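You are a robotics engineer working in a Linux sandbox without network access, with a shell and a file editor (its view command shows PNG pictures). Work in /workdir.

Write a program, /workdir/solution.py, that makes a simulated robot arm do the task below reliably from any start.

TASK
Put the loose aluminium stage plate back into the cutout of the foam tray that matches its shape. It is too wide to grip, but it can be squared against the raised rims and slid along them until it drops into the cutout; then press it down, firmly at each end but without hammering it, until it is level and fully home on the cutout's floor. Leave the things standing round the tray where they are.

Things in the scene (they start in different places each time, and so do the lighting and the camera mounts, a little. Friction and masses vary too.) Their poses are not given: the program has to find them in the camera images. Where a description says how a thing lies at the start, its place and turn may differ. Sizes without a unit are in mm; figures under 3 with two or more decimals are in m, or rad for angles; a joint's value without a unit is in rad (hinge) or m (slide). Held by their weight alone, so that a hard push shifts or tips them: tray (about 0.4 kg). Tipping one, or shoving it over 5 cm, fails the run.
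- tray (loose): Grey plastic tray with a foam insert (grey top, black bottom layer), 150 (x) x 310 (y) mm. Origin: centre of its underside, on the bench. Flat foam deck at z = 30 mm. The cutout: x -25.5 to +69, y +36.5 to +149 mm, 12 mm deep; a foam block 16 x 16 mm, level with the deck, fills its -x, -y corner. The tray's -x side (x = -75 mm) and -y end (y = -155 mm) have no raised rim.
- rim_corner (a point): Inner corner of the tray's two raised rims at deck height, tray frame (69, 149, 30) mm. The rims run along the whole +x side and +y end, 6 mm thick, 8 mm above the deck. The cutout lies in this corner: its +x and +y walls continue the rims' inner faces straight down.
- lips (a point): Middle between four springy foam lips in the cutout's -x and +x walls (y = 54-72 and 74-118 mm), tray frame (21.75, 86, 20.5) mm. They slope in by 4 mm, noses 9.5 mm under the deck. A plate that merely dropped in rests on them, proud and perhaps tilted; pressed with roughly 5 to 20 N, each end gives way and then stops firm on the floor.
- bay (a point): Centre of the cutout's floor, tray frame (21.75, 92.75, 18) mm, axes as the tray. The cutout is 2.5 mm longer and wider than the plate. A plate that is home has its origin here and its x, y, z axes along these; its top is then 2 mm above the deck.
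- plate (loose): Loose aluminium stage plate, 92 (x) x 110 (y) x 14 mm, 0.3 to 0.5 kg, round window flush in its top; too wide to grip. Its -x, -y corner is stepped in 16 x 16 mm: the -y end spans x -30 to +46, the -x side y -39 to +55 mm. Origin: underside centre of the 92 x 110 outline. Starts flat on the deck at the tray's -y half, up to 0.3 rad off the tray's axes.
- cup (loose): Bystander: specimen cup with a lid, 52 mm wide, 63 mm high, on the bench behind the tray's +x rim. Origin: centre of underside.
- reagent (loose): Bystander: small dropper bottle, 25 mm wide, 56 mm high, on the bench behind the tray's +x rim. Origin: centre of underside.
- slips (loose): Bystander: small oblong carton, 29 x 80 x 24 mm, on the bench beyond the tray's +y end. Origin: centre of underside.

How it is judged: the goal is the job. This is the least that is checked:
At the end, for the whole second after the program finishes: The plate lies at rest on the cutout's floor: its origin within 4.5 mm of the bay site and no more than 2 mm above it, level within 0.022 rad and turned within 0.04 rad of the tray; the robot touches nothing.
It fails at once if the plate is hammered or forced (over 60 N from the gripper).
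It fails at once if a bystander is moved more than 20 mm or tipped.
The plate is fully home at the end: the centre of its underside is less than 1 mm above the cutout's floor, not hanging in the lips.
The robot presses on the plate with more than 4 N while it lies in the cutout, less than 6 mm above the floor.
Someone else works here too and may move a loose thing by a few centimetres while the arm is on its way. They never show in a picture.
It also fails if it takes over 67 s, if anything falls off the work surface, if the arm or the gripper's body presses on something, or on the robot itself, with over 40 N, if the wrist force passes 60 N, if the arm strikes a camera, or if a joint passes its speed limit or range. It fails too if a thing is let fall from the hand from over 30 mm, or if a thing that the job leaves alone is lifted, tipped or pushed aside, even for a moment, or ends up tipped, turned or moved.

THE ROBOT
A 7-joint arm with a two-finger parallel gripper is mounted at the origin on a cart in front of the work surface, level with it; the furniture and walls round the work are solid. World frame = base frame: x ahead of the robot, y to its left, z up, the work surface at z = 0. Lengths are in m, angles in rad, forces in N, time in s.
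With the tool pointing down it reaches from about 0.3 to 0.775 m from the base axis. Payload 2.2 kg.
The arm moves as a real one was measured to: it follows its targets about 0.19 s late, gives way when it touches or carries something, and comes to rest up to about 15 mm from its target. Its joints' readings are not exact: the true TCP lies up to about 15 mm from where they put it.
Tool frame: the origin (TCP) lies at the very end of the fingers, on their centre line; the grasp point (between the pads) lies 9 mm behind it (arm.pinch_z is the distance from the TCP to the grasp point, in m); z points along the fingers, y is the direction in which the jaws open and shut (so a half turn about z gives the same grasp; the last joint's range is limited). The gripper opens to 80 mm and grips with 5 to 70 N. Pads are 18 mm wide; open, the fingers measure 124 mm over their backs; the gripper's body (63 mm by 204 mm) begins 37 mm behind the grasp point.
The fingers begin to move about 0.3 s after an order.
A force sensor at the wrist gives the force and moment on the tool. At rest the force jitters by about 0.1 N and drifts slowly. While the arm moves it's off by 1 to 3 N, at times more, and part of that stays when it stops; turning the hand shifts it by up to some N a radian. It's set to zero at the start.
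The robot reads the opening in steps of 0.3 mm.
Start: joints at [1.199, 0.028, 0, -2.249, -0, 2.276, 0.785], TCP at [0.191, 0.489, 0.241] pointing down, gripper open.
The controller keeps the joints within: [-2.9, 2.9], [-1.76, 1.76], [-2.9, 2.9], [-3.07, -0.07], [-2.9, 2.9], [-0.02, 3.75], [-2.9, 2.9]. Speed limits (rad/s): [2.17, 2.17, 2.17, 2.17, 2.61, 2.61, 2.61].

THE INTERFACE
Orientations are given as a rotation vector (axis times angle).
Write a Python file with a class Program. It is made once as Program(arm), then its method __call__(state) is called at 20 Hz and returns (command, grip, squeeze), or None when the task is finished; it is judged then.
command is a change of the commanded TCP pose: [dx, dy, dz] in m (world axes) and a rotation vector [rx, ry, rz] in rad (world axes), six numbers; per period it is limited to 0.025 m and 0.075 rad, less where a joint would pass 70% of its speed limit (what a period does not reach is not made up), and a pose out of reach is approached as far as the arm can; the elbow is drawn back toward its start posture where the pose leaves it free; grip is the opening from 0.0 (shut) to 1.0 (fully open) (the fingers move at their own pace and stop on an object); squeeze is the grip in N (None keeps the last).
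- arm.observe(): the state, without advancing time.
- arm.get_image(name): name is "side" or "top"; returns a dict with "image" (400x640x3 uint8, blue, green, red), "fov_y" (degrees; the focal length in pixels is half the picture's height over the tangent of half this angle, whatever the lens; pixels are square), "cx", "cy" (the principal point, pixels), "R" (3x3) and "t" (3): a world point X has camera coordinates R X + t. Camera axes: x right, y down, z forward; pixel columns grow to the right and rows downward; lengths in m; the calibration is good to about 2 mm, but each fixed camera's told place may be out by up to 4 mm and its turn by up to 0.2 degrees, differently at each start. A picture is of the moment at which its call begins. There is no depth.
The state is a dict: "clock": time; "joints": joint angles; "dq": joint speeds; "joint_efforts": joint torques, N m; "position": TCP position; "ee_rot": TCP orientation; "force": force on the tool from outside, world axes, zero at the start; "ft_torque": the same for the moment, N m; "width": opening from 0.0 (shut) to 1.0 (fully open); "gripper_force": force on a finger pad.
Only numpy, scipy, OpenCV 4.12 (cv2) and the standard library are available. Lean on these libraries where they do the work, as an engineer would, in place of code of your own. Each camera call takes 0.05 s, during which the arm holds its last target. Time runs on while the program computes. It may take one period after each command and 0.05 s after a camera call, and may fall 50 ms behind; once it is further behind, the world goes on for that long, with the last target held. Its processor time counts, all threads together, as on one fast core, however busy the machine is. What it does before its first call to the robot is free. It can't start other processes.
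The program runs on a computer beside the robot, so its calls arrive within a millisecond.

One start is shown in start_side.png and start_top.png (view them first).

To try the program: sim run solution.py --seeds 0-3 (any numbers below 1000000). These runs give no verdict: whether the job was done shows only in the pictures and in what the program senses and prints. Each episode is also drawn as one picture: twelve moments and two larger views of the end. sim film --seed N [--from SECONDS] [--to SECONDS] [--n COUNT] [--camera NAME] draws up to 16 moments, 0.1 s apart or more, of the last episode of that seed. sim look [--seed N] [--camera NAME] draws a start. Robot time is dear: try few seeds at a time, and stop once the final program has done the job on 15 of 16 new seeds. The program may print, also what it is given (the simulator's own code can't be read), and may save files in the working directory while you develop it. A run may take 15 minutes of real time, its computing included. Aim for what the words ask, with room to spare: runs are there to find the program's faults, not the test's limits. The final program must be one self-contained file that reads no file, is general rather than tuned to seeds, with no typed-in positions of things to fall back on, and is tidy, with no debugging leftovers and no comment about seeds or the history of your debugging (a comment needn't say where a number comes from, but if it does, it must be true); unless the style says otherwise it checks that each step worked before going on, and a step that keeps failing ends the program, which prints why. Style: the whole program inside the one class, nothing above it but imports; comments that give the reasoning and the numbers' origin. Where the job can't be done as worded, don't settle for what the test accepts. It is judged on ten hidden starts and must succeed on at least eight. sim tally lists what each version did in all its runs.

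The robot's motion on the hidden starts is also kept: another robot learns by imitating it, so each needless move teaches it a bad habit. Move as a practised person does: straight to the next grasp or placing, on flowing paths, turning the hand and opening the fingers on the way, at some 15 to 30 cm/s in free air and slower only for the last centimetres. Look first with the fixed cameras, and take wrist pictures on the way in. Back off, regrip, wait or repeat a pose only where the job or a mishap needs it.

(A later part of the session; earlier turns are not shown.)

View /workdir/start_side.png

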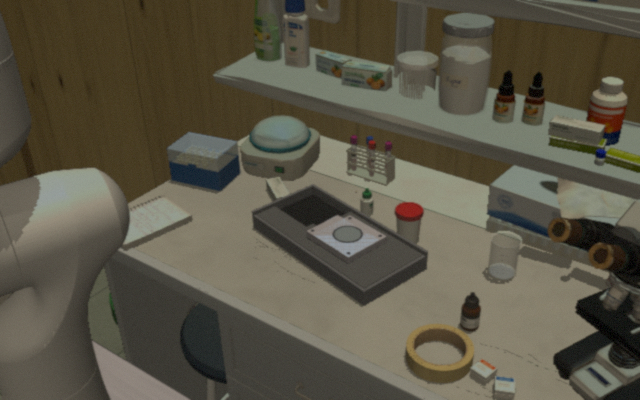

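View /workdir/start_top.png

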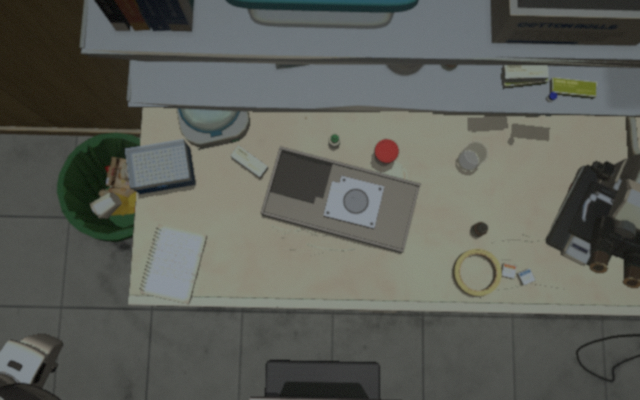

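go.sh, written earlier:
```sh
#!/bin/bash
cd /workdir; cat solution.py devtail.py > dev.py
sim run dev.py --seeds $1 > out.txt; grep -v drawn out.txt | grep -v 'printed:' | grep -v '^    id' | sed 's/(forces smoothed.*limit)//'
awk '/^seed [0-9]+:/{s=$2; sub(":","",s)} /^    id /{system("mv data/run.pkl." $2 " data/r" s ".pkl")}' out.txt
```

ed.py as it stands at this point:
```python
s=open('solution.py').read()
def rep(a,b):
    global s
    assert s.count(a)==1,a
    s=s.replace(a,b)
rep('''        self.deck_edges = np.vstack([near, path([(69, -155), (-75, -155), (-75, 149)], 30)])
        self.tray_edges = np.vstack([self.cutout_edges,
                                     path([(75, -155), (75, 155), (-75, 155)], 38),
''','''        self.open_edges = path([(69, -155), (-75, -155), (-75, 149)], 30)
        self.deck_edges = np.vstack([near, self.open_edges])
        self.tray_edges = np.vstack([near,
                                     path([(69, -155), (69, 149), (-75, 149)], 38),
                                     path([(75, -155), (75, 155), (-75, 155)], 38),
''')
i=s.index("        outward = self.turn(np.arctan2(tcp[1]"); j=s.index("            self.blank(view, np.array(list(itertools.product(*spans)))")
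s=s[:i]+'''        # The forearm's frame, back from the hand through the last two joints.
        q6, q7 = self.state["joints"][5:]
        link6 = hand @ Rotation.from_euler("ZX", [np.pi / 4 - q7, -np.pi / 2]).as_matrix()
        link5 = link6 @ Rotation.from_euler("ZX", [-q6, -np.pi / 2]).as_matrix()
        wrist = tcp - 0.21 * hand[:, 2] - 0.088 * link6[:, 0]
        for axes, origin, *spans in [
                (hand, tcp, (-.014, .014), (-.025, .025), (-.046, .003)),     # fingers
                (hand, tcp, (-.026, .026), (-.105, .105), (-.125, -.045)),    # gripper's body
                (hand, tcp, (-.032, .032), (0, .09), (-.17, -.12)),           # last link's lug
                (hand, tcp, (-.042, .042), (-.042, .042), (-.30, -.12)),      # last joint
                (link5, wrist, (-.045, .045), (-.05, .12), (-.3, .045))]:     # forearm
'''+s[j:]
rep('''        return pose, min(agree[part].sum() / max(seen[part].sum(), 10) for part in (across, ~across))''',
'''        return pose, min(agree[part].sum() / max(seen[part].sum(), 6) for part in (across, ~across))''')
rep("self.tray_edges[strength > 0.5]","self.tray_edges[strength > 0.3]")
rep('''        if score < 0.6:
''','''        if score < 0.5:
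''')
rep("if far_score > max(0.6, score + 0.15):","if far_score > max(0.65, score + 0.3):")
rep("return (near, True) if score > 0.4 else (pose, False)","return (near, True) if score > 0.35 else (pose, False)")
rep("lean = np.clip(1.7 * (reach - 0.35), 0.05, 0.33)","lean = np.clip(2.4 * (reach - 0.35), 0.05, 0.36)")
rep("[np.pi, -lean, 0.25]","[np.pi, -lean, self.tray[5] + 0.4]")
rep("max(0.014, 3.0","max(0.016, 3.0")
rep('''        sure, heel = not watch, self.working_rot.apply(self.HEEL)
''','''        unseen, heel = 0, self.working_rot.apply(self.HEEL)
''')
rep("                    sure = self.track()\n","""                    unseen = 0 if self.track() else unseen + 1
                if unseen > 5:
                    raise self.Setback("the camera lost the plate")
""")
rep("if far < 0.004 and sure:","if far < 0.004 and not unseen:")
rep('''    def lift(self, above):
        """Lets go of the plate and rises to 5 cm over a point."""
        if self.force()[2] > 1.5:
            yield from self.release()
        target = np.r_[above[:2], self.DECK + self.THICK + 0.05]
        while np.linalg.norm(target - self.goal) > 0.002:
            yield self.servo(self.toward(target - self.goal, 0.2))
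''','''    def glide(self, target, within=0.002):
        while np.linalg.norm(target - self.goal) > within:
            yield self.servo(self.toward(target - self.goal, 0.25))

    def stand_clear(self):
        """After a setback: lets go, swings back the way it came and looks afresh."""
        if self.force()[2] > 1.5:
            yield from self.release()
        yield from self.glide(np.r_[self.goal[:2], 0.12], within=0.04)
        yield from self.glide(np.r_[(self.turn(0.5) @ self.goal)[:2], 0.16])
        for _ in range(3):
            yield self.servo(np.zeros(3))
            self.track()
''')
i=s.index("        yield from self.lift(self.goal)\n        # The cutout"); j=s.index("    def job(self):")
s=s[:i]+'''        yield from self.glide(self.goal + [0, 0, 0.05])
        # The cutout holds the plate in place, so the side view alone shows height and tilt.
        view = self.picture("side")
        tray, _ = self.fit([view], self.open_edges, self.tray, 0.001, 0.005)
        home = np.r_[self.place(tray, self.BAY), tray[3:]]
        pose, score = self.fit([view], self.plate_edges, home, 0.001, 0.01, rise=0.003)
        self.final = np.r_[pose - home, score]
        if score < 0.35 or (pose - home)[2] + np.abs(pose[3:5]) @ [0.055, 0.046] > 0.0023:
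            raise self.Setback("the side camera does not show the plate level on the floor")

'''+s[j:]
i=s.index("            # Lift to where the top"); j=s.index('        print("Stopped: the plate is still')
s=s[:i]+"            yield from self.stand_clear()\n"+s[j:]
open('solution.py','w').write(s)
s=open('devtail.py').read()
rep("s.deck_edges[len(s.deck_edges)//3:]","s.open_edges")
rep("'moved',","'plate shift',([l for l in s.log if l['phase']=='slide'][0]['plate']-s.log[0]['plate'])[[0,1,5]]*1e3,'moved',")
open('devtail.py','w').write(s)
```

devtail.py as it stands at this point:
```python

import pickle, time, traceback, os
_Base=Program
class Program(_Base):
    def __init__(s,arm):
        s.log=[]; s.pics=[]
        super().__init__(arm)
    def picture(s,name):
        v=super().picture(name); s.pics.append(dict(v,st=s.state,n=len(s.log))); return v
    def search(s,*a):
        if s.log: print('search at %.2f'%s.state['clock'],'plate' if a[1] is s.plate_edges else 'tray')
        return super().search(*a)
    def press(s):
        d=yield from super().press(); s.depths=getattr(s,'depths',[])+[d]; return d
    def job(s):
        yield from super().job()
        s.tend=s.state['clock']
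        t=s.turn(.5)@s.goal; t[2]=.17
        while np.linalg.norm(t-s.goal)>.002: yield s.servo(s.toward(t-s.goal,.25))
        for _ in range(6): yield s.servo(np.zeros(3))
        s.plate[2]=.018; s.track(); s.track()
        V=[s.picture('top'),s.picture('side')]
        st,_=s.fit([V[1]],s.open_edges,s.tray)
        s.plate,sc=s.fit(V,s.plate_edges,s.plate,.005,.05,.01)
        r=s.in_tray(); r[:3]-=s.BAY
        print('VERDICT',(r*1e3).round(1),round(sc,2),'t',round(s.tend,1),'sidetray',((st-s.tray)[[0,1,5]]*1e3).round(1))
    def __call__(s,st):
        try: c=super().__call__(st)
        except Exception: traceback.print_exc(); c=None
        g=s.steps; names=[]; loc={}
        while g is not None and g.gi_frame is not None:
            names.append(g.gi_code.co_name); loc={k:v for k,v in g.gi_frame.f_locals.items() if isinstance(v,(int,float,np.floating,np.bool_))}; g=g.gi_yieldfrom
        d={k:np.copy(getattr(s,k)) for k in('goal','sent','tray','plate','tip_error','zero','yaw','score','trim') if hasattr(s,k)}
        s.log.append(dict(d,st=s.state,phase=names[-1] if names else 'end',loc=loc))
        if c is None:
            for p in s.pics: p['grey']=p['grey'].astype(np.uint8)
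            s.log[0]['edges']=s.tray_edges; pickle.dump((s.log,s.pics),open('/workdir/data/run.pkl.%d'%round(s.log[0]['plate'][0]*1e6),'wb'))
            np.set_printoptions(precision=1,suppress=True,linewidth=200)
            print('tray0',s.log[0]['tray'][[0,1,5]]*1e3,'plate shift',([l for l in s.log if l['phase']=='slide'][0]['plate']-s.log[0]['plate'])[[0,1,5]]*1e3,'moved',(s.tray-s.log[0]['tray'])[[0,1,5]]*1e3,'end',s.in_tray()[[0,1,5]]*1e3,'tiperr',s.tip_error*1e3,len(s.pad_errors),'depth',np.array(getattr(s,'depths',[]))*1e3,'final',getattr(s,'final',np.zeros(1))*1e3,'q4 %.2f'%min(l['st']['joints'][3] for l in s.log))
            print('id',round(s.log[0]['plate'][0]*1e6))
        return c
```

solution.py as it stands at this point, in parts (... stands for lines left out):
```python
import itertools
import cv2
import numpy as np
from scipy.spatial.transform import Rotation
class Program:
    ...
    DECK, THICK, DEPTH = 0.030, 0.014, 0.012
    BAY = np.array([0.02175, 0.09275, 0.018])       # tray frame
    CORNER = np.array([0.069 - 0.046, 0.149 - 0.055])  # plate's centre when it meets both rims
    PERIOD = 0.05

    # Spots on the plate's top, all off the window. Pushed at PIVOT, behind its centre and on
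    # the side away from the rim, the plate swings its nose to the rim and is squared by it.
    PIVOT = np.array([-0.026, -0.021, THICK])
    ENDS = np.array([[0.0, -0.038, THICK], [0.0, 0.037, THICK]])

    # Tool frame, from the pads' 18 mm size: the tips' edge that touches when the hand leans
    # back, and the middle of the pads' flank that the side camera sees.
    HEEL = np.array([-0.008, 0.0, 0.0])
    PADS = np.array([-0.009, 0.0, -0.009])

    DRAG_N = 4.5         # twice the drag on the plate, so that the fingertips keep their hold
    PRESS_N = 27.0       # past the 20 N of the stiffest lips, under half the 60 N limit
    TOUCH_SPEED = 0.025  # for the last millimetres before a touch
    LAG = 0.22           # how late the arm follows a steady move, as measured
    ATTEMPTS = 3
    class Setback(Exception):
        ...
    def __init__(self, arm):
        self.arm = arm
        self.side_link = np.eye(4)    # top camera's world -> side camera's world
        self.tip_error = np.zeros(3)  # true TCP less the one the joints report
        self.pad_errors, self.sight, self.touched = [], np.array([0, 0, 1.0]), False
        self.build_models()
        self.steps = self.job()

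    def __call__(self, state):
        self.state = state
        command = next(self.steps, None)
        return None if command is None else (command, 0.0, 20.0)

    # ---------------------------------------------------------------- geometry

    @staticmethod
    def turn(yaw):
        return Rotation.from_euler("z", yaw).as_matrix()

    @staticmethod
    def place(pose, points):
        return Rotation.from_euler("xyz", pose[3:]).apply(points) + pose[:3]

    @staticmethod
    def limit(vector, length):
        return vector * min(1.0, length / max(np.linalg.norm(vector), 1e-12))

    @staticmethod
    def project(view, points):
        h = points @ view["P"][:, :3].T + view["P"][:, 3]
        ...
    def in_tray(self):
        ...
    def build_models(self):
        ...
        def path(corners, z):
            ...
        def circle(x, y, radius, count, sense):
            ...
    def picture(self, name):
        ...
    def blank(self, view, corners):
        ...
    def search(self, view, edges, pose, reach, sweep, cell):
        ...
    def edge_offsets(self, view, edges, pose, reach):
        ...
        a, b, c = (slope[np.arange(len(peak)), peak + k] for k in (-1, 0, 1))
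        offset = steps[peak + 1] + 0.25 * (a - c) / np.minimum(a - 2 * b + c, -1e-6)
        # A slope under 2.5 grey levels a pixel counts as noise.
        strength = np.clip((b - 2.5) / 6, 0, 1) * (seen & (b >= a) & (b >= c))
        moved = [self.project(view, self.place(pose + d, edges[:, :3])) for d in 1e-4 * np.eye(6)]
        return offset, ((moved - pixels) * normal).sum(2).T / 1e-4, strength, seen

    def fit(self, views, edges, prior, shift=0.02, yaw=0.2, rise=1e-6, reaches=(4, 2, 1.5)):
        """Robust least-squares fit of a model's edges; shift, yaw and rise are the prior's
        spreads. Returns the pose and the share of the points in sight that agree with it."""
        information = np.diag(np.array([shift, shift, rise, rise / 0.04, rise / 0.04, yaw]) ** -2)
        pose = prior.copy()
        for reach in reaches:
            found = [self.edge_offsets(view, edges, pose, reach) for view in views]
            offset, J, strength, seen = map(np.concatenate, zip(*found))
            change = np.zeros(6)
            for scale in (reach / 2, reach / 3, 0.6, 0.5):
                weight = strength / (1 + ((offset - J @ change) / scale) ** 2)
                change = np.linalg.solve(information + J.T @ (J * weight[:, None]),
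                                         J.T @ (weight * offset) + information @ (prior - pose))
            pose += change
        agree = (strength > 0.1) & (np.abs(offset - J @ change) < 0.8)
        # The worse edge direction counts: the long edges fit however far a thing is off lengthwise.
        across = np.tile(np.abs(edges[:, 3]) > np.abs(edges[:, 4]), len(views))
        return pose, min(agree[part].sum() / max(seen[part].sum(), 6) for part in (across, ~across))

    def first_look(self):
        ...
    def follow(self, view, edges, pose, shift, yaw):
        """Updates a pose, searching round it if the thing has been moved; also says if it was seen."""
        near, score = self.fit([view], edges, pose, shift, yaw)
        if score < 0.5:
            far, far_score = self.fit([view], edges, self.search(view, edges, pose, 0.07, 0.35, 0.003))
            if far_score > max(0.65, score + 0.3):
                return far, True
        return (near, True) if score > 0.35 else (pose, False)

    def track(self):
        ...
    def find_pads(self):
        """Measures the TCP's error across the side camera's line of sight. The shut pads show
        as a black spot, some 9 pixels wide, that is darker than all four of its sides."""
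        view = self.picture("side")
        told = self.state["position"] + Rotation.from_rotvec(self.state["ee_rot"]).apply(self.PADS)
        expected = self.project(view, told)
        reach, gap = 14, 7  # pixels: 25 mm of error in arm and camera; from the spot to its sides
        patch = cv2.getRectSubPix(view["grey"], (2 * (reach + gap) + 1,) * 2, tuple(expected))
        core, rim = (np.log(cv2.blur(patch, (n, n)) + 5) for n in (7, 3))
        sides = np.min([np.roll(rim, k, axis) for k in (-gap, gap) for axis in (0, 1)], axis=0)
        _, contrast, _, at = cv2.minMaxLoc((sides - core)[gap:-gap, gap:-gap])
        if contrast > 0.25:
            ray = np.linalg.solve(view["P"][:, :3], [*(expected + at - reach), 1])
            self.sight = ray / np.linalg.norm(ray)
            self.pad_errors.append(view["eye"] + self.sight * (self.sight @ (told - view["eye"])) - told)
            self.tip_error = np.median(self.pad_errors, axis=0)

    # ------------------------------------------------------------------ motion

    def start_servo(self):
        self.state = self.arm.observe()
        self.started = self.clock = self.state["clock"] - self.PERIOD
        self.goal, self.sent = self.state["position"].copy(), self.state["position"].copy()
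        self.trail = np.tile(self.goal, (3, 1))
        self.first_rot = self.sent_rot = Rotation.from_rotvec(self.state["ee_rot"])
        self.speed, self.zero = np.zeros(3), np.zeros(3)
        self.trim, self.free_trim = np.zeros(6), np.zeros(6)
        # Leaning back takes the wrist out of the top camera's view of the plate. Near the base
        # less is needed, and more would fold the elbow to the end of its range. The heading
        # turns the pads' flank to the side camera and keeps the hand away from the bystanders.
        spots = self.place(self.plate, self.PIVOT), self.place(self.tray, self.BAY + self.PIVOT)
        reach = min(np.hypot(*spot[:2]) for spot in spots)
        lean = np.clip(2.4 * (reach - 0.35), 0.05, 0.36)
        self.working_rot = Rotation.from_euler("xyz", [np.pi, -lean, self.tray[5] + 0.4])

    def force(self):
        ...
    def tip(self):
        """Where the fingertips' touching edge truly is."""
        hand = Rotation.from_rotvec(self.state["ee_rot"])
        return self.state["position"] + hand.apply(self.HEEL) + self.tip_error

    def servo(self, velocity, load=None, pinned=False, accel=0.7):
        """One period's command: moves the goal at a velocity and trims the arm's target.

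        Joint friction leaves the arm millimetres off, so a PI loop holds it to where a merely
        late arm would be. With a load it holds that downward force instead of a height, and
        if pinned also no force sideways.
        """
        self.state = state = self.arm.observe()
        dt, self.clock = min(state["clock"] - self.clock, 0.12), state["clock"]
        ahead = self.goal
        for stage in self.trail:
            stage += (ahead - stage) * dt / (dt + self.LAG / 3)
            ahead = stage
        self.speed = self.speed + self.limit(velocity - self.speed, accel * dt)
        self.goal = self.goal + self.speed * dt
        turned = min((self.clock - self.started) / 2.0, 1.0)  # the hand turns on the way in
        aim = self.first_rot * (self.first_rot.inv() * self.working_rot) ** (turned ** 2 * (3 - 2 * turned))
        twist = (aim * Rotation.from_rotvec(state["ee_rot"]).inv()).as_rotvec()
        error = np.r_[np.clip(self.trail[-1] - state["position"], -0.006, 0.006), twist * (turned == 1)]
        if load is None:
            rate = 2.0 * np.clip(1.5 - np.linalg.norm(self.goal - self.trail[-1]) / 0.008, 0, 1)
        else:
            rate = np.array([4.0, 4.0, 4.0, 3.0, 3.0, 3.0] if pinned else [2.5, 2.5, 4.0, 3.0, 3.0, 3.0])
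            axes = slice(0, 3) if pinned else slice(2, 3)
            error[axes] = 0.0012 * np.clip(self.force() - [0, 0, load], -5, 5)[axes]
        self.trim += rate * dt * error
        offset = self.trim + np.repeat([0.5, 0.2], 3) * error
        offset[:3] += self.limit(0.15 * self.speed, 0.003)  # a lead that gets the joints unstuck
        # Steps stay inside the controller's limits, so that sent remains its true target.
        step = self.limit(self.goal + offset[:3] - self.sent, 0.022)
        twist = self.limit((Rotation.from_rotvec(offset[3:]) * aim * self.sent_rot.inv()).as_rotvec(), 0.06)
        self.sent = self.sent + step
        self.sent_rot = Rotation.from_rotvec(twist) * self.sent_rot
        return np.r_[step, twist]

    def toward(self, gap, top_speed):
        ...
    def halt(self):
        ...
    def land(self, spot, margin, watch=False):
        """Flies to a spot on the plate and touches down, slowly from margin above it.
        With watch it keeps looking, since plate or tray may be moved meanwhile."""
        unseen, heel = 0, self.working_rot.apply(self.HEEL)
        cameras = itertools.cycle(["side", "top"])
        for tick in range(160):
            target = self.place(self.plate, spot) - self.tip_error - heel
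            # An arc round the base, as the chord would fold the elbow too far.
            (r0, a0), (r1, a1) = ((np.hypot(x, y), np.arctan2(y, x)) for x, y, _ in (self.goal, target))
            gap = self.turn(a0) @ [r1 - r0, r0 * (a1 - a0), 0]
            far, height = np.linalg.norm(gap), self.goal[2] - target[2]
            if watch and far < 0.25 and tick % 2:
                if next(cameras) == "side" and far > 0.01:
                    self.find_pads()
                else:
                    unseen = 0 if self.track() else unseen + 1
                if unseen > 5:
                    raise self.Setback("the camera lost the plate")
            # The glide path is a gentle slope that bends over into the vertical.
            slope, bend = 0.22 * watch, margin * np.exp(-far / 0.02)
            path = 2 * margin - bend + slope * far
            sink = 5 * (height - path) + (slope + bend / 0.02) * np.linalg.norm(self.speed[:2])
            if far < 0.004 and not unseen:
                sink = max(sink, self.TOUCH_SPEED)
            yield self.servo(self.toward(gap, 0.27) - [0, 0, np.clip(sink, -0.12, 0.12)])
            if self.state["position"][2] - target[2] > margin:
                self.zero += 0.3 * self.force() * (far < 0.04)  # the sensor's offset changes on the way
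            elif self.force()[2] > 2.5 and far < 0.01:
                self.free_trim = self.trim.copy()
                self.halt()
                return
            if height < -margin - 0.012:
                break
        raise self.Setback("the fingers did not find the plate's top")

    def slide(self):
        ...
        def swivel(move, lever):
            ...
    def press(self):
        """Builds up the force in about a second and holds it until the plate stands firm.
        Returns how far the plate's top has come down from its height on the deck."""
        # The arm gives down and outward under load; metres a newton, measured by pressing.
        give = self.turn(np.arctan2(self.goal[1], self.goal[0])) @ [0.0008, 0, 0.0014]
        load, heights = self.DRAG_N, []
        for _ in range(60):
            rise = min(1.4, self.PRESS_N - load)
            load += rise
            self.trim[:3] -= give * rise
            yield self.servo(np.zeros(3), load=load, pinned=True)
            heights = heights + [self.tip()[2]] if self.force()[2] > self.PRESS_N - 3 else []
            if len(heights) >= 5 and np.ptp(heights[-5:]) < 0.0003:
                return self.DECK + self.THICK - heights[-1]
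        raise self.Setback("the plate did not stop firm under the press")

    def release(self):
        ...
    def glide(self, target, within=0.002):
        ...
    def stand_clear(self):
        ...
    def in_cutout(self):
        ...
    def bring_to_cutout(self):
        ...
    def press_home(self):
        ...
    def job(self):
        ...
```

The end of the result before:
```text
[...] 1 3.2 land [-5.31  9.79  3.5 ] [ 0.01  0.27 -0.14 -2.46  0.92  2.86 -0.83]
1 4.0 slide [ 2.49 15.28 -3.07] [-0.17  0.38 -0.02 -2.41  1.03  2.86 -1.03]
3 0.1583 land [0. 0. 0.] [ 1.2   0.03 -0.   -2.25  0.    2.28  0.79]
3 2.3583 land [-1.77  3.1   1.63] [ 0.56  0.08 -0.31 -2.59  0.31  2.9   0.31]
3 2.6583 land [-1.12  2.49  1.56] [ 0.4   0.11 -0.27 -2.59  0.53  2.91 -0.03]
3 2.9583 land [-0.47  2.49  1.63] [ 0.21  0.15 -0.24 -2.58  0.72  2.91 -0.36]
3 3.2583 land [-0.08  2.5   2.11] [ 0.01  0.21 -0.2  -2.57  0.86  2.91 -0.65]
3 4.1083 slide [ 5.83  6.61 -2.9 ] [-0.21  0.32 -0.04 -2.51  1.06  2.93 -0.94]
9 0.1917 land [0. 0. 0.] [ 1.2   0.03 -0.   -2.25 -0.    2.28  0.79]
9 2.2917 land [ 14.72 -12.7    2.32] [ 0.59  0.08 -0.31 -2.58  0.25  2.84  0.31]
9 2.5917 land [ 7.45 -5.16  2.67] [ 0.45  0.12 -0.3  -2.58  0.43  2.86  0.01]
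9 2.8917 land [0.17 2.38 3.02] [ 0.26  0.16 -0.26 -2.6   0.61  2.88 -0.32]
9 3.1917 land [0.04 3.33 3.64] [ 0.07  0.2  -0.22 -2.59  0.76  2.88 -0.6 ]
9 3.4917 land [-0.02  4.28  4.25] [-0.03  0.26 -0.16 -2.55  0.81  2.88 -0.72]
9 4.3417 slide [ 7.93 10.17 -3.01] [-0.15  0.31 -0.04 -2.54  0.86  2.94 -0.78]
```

```bash
cd /workdir; cat > ed.py <<'E'
s=open('solution.py').read()
def rep(a,b):
    global s
    assert s.count(a)==1,a
    s=s.replace(a,b)
rep("ENDS = np.array([[0.0, -0.038, THICK], [0.0, 0.037, THICK]])","ENDS = np.array([[0.0, -0.035, THICK], [0.0, 0.040, THICK]])")
rep("PIVOT = np.array([-0.026, -0.021, THICK])","PIVOT = np.array([-0.027, -0.019, THICK])")
rep("the tips' edge that touches when the hand leans","the tips' corner that touches when the hand leans")
rep("HEEL = np.array([-0.008, 0.0, 0.0])","HEEL = np.array([-0.008, -0.007, 0.0])")
rep("Where the fingertips' touching edge truly is","Where the fingertips' touching corner truly is")
rep("        self.pad_errors, self.sight, self.touched = [], np.array([0, 0, 1.0]), False\n","        self.pad_votes, self.sight, self.touched = 0.0, np.array([0, 0, 1.0]), False\n")
rep("reaches=(4, 2, 1.5)):","reaches=(4, 2, 1.5), least=6):")
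rep("spreads. Returns the pose and the share of the points in sight that agree with it.\"\"\"","spreads. Returns the pose and the share of the points in sight (counted as no fewer\n        than least) that agree with it.\"\"\"")
rep("max(seen[part].sum(), 6)","max(seen[part].sum(), least)")
rep("            far, far_score = self.fit([view], edges, self.search(view, edges, pose, 0.07, 0.35, 0.003))\n","""            # A jump needs more evidence than a stay: a few points fit almost anywhere.
            rough = self.search(view, edges, pose, 0.07, 0.35, 0.003)
            far, far_score = self.fit([view], edges, rough, least=20)
""")
i=s.index("        _, contrast, _, at = cv2.minMaxLoc((sides"); j=s.index("    # ------------------------------------------------------------------ motion")
s=s[:i]+'''        # Over several pictures the pads keep their place in the patch; the background does not.
        self.pad_votes = self.pad_votes + np.clip(sides - core, -0.1, 1)[gap:-gap, gap:-gap]
        _, contrast, _, at = cv2.minMaxLoc(self.pad_votes)
        if contrast > 0.5:
            ray = np.linalg.solve(view["P"][:, :3], [*(expected + at - reach), 1])
            self.sight = ray / np.linalg.norm(ray)
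            self.tip_error = view["eye"] + self.sight * (self.sight @ (told - view["eye"])) - told

'''+s[j:]
rep('''        self.first_rot = self.sent_rot = Rotation.from_rotvec(self.state["ee_rot"])
''','''        self.sent_rot = Rotation.from_rotvec(self.state["ee_rot"])
        self.first_rot = Rotation.from_euler("z", -self.bearing(self.goal)) * self.sent_rot
''')
rep(''' to the end of its range. The heading
        # turns the pads' flank to the side camera and keeps the hand away from the bystanders.
''',''' to the end of its range.
''')
rep('''        lean = np.clip(2.4 * (reach - 0.35), 0.05, 0.36)
        self.working_rot = Rotation.from_euler("xyz", [np.pi, -lean, self.tray[5] + 0.4])
''','''        self.lean = np.clip(2.4 * (reach - 0.35), 0.08, 0.34)

    def attitude(self, position, turned=1.0):
        """The hand's orientation at a place, a share of the way from the start's.

        It leans straight toward the base: a sideways lean would roll the forearm over the plate
        and is close to a singular posture. A heading of 0.4 rad shows the pads' flank to the
        side camera and swings the gripper's body off the plate's nose.
        """
        bearing = self.bearing(position)
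        working = Rotation.from_euler("YZX", [-self.lean, max(0.4 - bearing, 0.15), np.pi])
        part = (self.first_rot.inv() * working) ** (turned ** 2 * (3 - 2 * turned))
        return Rotation.from_euler("z", bearing) * self.first_rot * part
''')
rep('''    @staticmethod
    def place(''','''    @staticmethod
    def bearing(point):
        return np.arctan2(point[1], point[0])

    @staticmethod
    def place(''')
i=s.index("        aim = self.first_rot * (self"); j=s.index("        if load is None:")
s=s[:i]+'''        twist = self.attitude(self.trail[-1]) * Rotation.from_rotvec(state["ee_rot"]).inv()
        miss = self.trail[-1] - state["position"]
        error = np.r_[np.clip(miss, -0.006, 0.006), twist.as_rotvec() * (turned == 1)]
'''+s[j:]
rep("/ 0.008, 0, 1)\n","""/ 0.008, 0, 1)
            # A miss too large for friction is motion that the controller left out.
            self.trim[:3] += 2.5 * dt * (miss - self.limit(miss, 0.014))
""")
rep('''        twist = self.limit((Rotation.from_rotvec(offset[3:]) * aim * self.sent_rot.inv()).as_rotvec(), 0.06)
''','''        aim = Rotation.from_rotvec(offset[3:]) * self.attitude(self.goal, turned)
        twist = self.limit((aim * self.sent_rot.inv()).as_rotvec(), 0.06)
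''')
rep("self.sent, 0.022)","self.sent, 0.020)")
rep("        unseen, heel = 0, self.working_rot.apply(self.HEEL)\n        cameras = itertools.cycle([\"side\", \"top\"])\n","        unseen, cameras = 0, itertools.cycle([\"side\", \"top\"])\n")
rep("            target = self.place(self.plate, spot) - self.tip_error - heel\n","            target = self.place(self.plate, spot)\n            target -= self.tip_error + self.attitude(target).apply(self.HEEL)\n")
rep("""            (r0, a0), (r1, a1) = ((np.hypot(x, y), np.arctan2(y, x)) for x, y, _ in (self.goal, target))
""","""            (r0, a0), (r1, a1) = ((np.hypot(*p[:2]), self.bearing(p)) for p in (self.goal, target))
""")
rep('== "side" and far > 0.01:','== "side" and far > 0.005 and not self.touched:')
rep("            if far < 0.004 and not unseen:","""            on_course = np.linalg.norm((self.trail[-1] - self.state["position"])[:2]) < 0.012
            if far < 0.004 and on_course and not unseen:""")
rep("self.turn(np.arctan2(self.goal[1], self.goal[0]))","self.turn(self.bearing(self.goal))")
open('solution.py','w').write(s)
s=open('devtail.py').read()
rep("len(s.pad_errors)","round(float(np.max(s.pad_votes)),2),'maxtrim',np.abs([l['trim'][:3] for l in s.log if l['phase']=='land']).max(0)*1e3")
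rep("[l for l in s.log if l['phase']=='slide'][0]","[l for l in s.log if l['phase']!='land'][0]")
open('devtail.py','w').write(s)
E
python3 ed.py; ./go.sh 0-2; ./go.sh 9; python3 show.py 2 3 0 8;  python3 show.py 9 3 2.2 8
```

View /workdir/z.png

```text
seed 0: ran (17.54 s, 0.09 s of it while the program computed)
  peaks : {'wrist_N': 27.33, 'joint_speed': 0.35}
    The plate is home.
    VERDICT [ 0.2  0.2 -0.7 -1.8  2.6 -2.2] 0.98 t 14.0 sidetray [-0.1  0.   2.3]
    tray0 [ 561.1  -68.3 -242.9] plate shift [ 0. -0. -0.] moved [ 0.   0.1 -0.7] end [22.  93.  -2.2] tiperr [ 7.7  5.2 -3.9] 1.69 maxtrim [2.6 2.7 0.7] depth [13.6 13.6] final [ -0.1  -0.2  -1.2  19.6 -22.2   0.7 791.2] q4 -2.49
seed 1: ran (17.6 s)
  peaks : {'wrist_N': 28.87, 'joint_speed': 0.41}
    The plate is home.
    VERDICT [ 0.4 -1.3 -0.3 -1.1 -0.3 -1.5] 0.98 t 14.3 sidetray [-0.2 -0.1  2.5]
    tray0 [498.5 -25.4 232.3] plate shift [-0.2 -0.1  0.1] moved [2.3 3.2 6.4] end [22.1 91.5 -1.5] tiperr [ 2.8 14.4 -3.2] 2.49 maxtrim [1.7 1.3 0.5] depth [13.7 13.9] final [  0.9  -1.2  -0.8   1.4 -25.3  -3.  873.6] q4 -2.63
seed 2: ran (38.96 s, 0.06 s of it while the program computed)
  peaks : {'wrist_N': 27.83, 'joint_speed': 0.38}
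    Setback: the side camera does not show the plate level on the floor
    Setback: the side camera does not show the plate level on the floor
    Setback: the side camera does not show the plate level on the floor
    Stopped: the plate is still not home after 3 attempts
    VERDICT [-0.  -0.3  1.3  2.  -5.4  0.9] 0.98 t 35.5 sidetray [-0.3 -0.2  1.7]
    tray0 [ 542.2  -86.9 -207.6] plate shift [-0.   0.   1.6] moved [0.2 0.  0.8] end [21.7 92.4  0.9] tiperr [ 6.3 10.2 -3.6] 2.57 maxtrim [2.6 2.6 0.8] depth [13.3 13.4 13.5 13.5 13.5 13.5] final [  0.1  -0.2   0.6  22.7 -27.1   1.1 885.1] q4 -2.54
3 run
seed 9: ran (17.1 s)
  peaks : {'wrist_N': 29.75, 'joint_speed': 0.41}
    The plate is home.
    VERDICT [ 0.3 -0.2 -0.3  0.2  5.6  3. ] 0.99 t 13.8 sidetray [-0.1 -0.1  1.7]
    tray0 [452.  -49.1 134.3] plate shift [-0.3 -0.1  0. ] moved [-0.   0.  -0.6] end [22.  92.6  3. ] tiperr [ 7.   7.6 -3.1] 1.65 maxtrim [1.4 1.7 0.8] depth [13.6 13.8] final [  0.1  -0.2  -0.4   1.2 -15.   -2.6 931. ] q4 -2.70
1 run
0.16 land tcp [-461.9  491.5  242. ] 2 e [-1.6  0.3 -0.5] F [-0.2  0.1  0.1] pl [ -14.2  -65.4   30.     0.    -0.  -140.4] tr [0. 0. 0.]
0.31 land tcp [-461.2  491.4  242. ] 2 e [-16.   3.  -4.] F [-0.7  0.2 -0.3] pl [ -14.2  -65.4   30.     0.    -0.  -140.4] tr [0. 0. 0.]
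0.46 land tcp [-453.   489.9  242.1] 2 e [-37.6   7.9  -5.3] F [-0.9  0.1 -0.5] pl [ -14.2  -65.4   30.     0.    -0.  -140.4] tr [0. 0. 0.]
0.61 land tcp [-430.7  485.9  243.8] 6 e [-53.6  15.2   4.1] F [-1.2  0.  -0.5] pl [ -14.2  -65.4   30.     0.    -0.  -140.4] tr [0. 0. 0.]
0.76 land tcp [-394.5  480.1  244.2] 29 e [-55.1  24.   13.7] F [0.1 0.2 0.5] pl [ -14.2  -65.4   30.     0.    -0.  -140.4] tr [0. 0. 0.]
0.91 land tcp [-354.8  467.   236.6] 59 e [-51.9  28.4  15.1] F [ 1.2 -0.2  0.1] pl [ -14.2  -65.4   30.     0.    -0.  -140.4] tr [0. 0. 0.]
1.06 land tcp [-317.8  449.4  226.4] 92 e [-50.   31.1  13.9] F [-0.1 -0.6  0.2] pl [ -14.2  -65.4   30.     0.    -0.  -140.4] tr [0. 0. 0.]
1.21 land tcp [-283.   430.6  218.6] 128 e [-48.5  35.2  14.9] F [-0.8 -0.6  0.1] pl [ -14.2  -65.4   30.     0.    -0.  -140.4] tr [0. 0. 0.]
1.36 land tcp [-249.6  409.3  211.2] 167 e [-46.6  39.5  16.5] F [-0.3 -0.6 -1. ] pl [ -14.2  -65.4   30.     0.    -0.  -140.4] tr [0. 0. 0.]
1.51 land tcp [-217.4  384.6  202.2] 205 e [-43.7  42.6  16.4] F [ 0.3 -0.1 -0.7] pl [ -14.2  -65.4   30.     0.    -0.  -140.4] tr [0. 0. 0.]
1.66 land tcp [-187.1  357.2  192.7] 239 e [-40.5  45.2  15.9] F [-0.4 -0.5 -0.4] pl [ -14.2  -65.4   30.     0.    -0.  -140.4] tr [0. 0. 0.]
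1.81 land tcp [-159.3  327.7  183.8] 269 e [-37.4  47.9  15.9] F [ 0.5  0.2 -0.8] pl [ -14.2  -65.4   30.     0.    -0.  -140.4] tr [0. 0. 0.]
1.96 land tcp [-134.2  296.5  175.2] 295 e [-34.5  50.6  16.2] F [-0.6 -0.3  0.2] pl [ -14.2  -65.4   30.     0.    -0.  -140.4] tr [0. 0. 0.]
2.11 land tcp [-111.8  263.5  166.4] 313 e [-31.3  53.2  16.4] F [ 0.4 -0.6 -0.9] pl [ -14.2  -65.4   30.     0.    -0.  -140.4] tr [0. 0. 0.]
2.26 land tcp [-91.5 228.4 157.3] 323 e [-27.6  55.1  16.3] F [-0.2 -0.2  0. ] pl [ -14.2  -65.4   30.     0.    -0.  -140.4] tr [0. 0. 0.]
2.46 land tcp [-67.6 178.8 145.6] 324 e [-21.4  56.5  16.6] F [-0.3 -0.8 -0.3] pl [ -14.2  -65.4   30.     0.    -0.  -140.4] tr [0. 0. 0.]
2.66 land tcp [-51.5 132.8 134.7] 316 e [-17.8  63.   19.4] F [-0.7 -0.3 -0.5] pl [ -14.4  -65.4   30.     0.    -0.  -139.3] tr [ 0.  0. -0.]
2.91 land tcp [-37.6  72.7 119.4] 302 e [-12.   69.8  19.5] F [-0.8  0.7 -0.4] pl [ -14.4  -65.6   30.     0.    -0.  -140.1] tr [ 0.  -0.   0.1]
3.11 land tcp [-31.7  20.2 106.5] 285 e [-5.9 66.1 19.6] F [ 0.1 -0.2  0.1] pl [ -14.4  -65.6   30.     0.    -0.  -140.1] tr [ 0.  -0.   0.1]
3.36 land tcp [-30.2 -42.6  91. ] 265 e [-0.2 37.8 25. ] F [-0.  -0.2  0.7] pl [ -14.4  -65.4   30.     0.    -0.  -140.2] tr [ 0.1 -0.   0.3]
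3.56 land tcp [-33.6 -78.4  74.3] 252 e [-2.3  7.4 16.5] F [ 0.1 -0.2 -0.3] pl [ -14.5  -65.3   30.     0.    -0.  -138.9] tr [ 0.1 -0.   0.6]
3.81 land tcp [-34.8 -84.6  58.9] 244 e [-3.5  1.7  1.2] F [-0.4  1.2 -0.7] pl [ -14.4  -65.3   30.     0.    -0.  -140.5] tr [ 0.1 -0.   0.5]
4.01 land tcp [-31.8 -83.   60.5] 248 e [-0.5  3.3  7.8] F [0.4 1.  0.1] pl [ -14.4  -65.3   30.     0.    -0.  -140.1] tr [ 0.1 -0.   0.5]
4.26 land tcp [-33.2 -84.4  54.4] 247 e [-1.8  1.9  7.9] F [0.5 0.8 0.2] pl [ -14.4  -65.4   30.     0.     0.  -139.4] tr [0.1 0.  0.6]
4.46 slide tcp [-32.9 -86.   51.4] 249 e [-3.2 -1.4  0.3] F [-1.9  1.2  4.3] pl [ -13.8  -65.8   30.     0.     0.  -132.5] tr [0.1 0.  0.5]
4.66 slide tcp [-29.4 -85.7  51.4] 253 e [-10.2  -4.    0.3] F [-1.9  0.5  4.6] pl [ -10.2  -65.4   30.     0.     0.  -123.4] tr [0.1 0.  0.8]
4.91 slide tcp [-17.4 -84.4  51.6] 266 e [-11.6  -6.4   0.6] F [-2.  -0.2  4.1] pl [ -1.  -63.5  30.    0.   -0.  -97. ] tr [ 0.1 -0.   0.5]
5.11 slide tcp [ -7.6 -79.7  51.7] 272 e [-8.6 -9.6  0.6] F [-1.  -0.8  3.3] pl [  11.5  -58.5   30.     0.    -0.  -101.6] tr [0.1 0.  0.5]
5.36 slide tcp [ -0.9 -70.1  51.5] 269 e [ -4.5 -16.1   0.4] F [-2.  -1.7  4.9] pl [  17.5  -51.3   30.     0.    -0.  -103.1] tr [0.2 0.1 1.1]
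5.56 slide tcp [  0.6 -58.3  51.4] 268 e [ -3.7 -17.3   0.4] F [-2.2 -1.   4.6] pl [ 19.4 -36.7  30.    0.   -0.  -79. ] tr [0.2 0.1 1.2]
5.81 slide tcp [  2.9 -41.7  51.4] 273 e [ -1.9 -17.    0.3] F [-1.6 -1.3  4.3] pl [ 20.3 -21.6  30.    0.   -0.  -41.8] tr [0.3 0.1 1.7]
6.01 slide tcp [  4.2 -30.7  51.3] 277 e [ -0.8 -19.    0.3] F [-1.5 -1.3  4.4] pl [ 22.   -6.9  30.    0.   -0.  -24.6] tr [0.2 0.1 1.5]
6.26 slide tcp [  4.9 -15.1  51.2] 282 e [ -0.3 -19.7   0.2] F [-0.9 -2.3  4.6] pl [22.4  5.5 30.  -0.  -0.  -5.5] tr [0.2 0.2 1.3]
6.46 slide tcp [ 5.  -1.1 51.2] 287 e [ -0.1 -18.7   0.1] F [-1.4 -1.   4.6] pl [22.6 22.9 30.  -0.  -0.  -7.1] tr [0.2 0.1 1.4]
6.71 slide tcp [ 5.1 14.  51.1] 292 e [ -0.1 -19.8   0. ] F [-0.6 -1.5  4. ] pl [22.6 35.1 30.  -0.  -0.  -0.5] tr [0.2 0.1 1.3]
6.91 slide tcp [ 5.1 26.7 51.2] 296 e [ -0.1 -20.1   0.1] F [-1.8 -1.3  5.5] pl [22.6 50.5 30.  -0.  -0.  -5.8] tr [0.2 0.1 1.4]
7.16 slide tcp [ 4.6 45.  50.6] 299 e [ -0.9 -15.2  -0.4] F [-0.6 -0.7  3.9] pl [21.4 65.  30.  -0.  -0.  22.7] tr [0.2 0.1 1.5]
7.36 slide tcp [ 5.3 56.1 49.5] 303 e [-0.5 -9.5 -1.6] F [-1.8 -0.2  4.4] pl [ 22.1  78.6  28.5  -0.   -0.  -10.7] tr [0.2 0.1 1.5]
7.61 slide tcp [ 5.2 60.8 48.9] 304 e [-0.8 -8.8 -2.2] F [-1.6 -1.1  4.6] pl [21.4 83.2 28.  -0.  -0.  28.3] tr [0.2 0.1 1.4]
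7.81 slide tcp [ 5.2 63.6 48.6] 304 e [-0.9 -9.2 -2.4] F [-2.2 -1.5  3.6] pl [21.6 86.  27.7 -0.  -0.   9.5] tr [0.2 0.1 1.1]
2.25 land tcp [ 42.8 163.1 141.4] 196 e [ 1.4 61.9 17. ] F [ 0.3 -0.6  0.6] pl [ -5.3 -44.   30.    0.    0.  253.9] tr [0. 0. 0.]
2.50 land tcp [ 40.8 104.7 128.1] 194 e [11.3 69.9 19. ] F [0.2 0.4 0.6] pl [ -5.3 -44.   30.    0.    0.  254.5] tr [-0.   0.  -0.5]
2.70 land tcp [ 33.3  52.  116.1] 187 e [20.1 67.8 21.5] F [-0.2 -0.5  0.4] pl [ -5.2 -43.8  30.    0.    0.  253.4] tr [-0.   0.  -0.5]
2.95 land tcp [ 15.  -10.3  99.2] 175 e [23.3 50.6 23. ] F [0.7 0.  0.8] pl [ -5.3 -43.6  30.    0.    0.  259. ] tr [-0.   0.  -0.6]
3.15 land tcp [ -4.5 -53.9  82.9] 167 e [12.2 20.3 24.8] F [-0.5 -0.2 -0.4] pl [ -5.3 -43.6  30.    0.    0.  259. ] tr [-0.   0.  -0.6]
3.40 land tcp [-19.1 -74.6  61.4] 156 e [-1.   1.3  2.6] F [ 0.   0.1 -0.9] pl [ -5.5 -44.2  30.    0.    0.  254.2] tr [-0.   0.  -0.5]
3.60 land tcp [-19.4 -74.6  58.6] 154 e [-1.1  1.6  3.1] F [0.3 1.  0.1] pl [ -5.6 -44.2  30.    0.    0.  255.5] tr [ 0.   0.  -0.3]
3.85 land tcp [-16.4 -72.2  57.7] 163 e [1.9 4.1 8.5] F [ 0.3  0.7 -0. ] pl [ -5.6 -44.1  30.    0.    0.  253.7] tr [ 0.   0.  -0.6]
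4.05 land tcp [-19.  -74.3  51.2] 163 e [-0.7  1.9  7. ] F [ 0.2  1.3 -0.3] pl [ -5.6 -44.1  30.    0.    0.  254.7] tr [ 0.   0.  -0.5]
4.30 slide tcp [-19.1 -75.3  49.2] 167 e [-0.  -4.4 -0.1] F [-2.5  1.3  6.1] pl [ -5.2 -44.5  29.9   0.    0.  260.6] tr [-0.   0.  -0.3]
4.50 slide tcp [-18.1 -74.8  49.3] 168 e [  0.  -15.3  -0. ] F [-1.5 -0.7  4.6] pl [ -4.2 -44.1  29.9   0.    0.  267.1] tr [-0.  -0.  -0.1]
4.75 slide tcp [-14.6 -65.8  49.2] 170 e [  0.3 -19.7  -0.1] F [-0.9 -2.   5.8] pl [ -1.4 -39.3  29.9   0.    0.  240.5] tr [ 0.   0.  -0.5]
4.95 slide tcp [ -9.8 -51.8  49.1] 176 e [  0.1 -14.8  -0.3] F [-1.2 -1.5  8. ] pl [  5.7 -24.   29.7   0.    0.  162.1] tr [-0.   0.  -0.6]
5.20 slide tcp [ -6.2 -39.1  49.1] 179 e [ -4.3 -11.7  -0.2] F [-1.5 -1.3  6.6] pl [  9.3 -14.8  29.7   0.    0.   89.5] tr [ 0.   0.  -0.6]
5.40 slide tcp [ -3.6 -32.2  49.2] 180 e [ -6.3 -15.6  -0.1] F [-0.3 -1.2  3.4] pl [13.2 -7.1 29.9  0.   0.  40.5] tr [-0.   0.  -0.6]
5.65 slide tcp [  0.7 -18.   49.2] 183 e [ -4.  -17.6  -0.1] F [-0.8 -1.   3.4] pl [ 17.6   1.   29.9   0.    0.  -50.7] tr [ 0.   0.  -0.3]
5.85 slide tcp [ 2.8 -8.8 48.9] 185 e [ -2.5 -21.4  -0.4] F [-2.2 -1.5  6.4] pl [ 20.5  12.5  29.6   0.    0.  -60.4] tr [-0.   0.  -0.3]
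6.10 slide tcp [ 5.5  7.2 48.9] 187 e [ -0.5 -21.7  -0.4] F [-1.1 -2.   5.1] pl [ 21.5  25.7  29.6   0.    0.  -22.9] tr [ 0.   0.1 -0.3]
6.30 slide tcp [ 6.2 23.7 48.8] 189 e [  0.  -18.1  -0.5] F [-1.2 -1.5  5.3] pl [22.7 46.5 29.6  0.   0.  -4. ] tr [ 0.   0.1 -0.3]
6.55 slide tcp [ 6.1 39.4 48.6] 190 e [ -0.2 -18.2  -0.7] F [-1.  -0.9  5.5] pl [22.3 58.7 29.6  0.   0.  14.8] tr [-0.1  0.1 -0.3]
6.75 slide tcp [ 6.  51.6 48. ] 190 e [ -0.6 -13.3  -1.3] F [-0.3 -0.6  2.1] pl [ 22.   73.2  28.9   0.    0.  -12. ] tr [-0.   0.1 -0.4]
7.00 slide tcp [ 4.9 64.2 46.7] 188 e [-2.  -5.4 -2.6] F [-0.7 -0.3  2. ] pl [20.6 83.9 27.8  0.   0.   8.2] tr [ 0.   0.1 -0.2]
7.20 slide tcp [ 4.7 65.7 46.5] 187 e [-2.2 -7.  -2.9] F [-0.4 -1.3  2.3] pl [20.5 86.5 27.4  0.   0.   1.6] tr [ 0.   0.  -0.5]
7.45 slide tcp [ 5.2 69.2 46.1] 190 e [-1.8 -7.5 -3.3] F [-0.9 -0.9  3.3] pl [20.6 88.6 27.1  0.   0.   2.5] tr [ 0.1  0.  -0.6]
7.65 relea tcp [ 5.4 77.4 43.3] 193 e [ 0.   0.  -1.8] F [0.2 0.6 0.3] pl [ 20.8  95.4  24.3   0.    0.  -22.6] tr [-0.  -0.  -0.6]
7.80 land tcp [ 5.3 79.8 41. ] 195 e [ -0.9   3.8 -11.3] F [-0.3  1.4  0.6] pl [21.7 92.8 24.   0.   0.   0. ] tr [-0.  -0.  -0.6]
7.95 land tcp [ 8.3 74.9 45.6] 202 e [-5.7 11.5 -9.2] F [ 0.4  1.  -0.4] pl [21.7 92.8 24.   0.   0.   0. ] tr [-0.  -0.  -0.6]
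```

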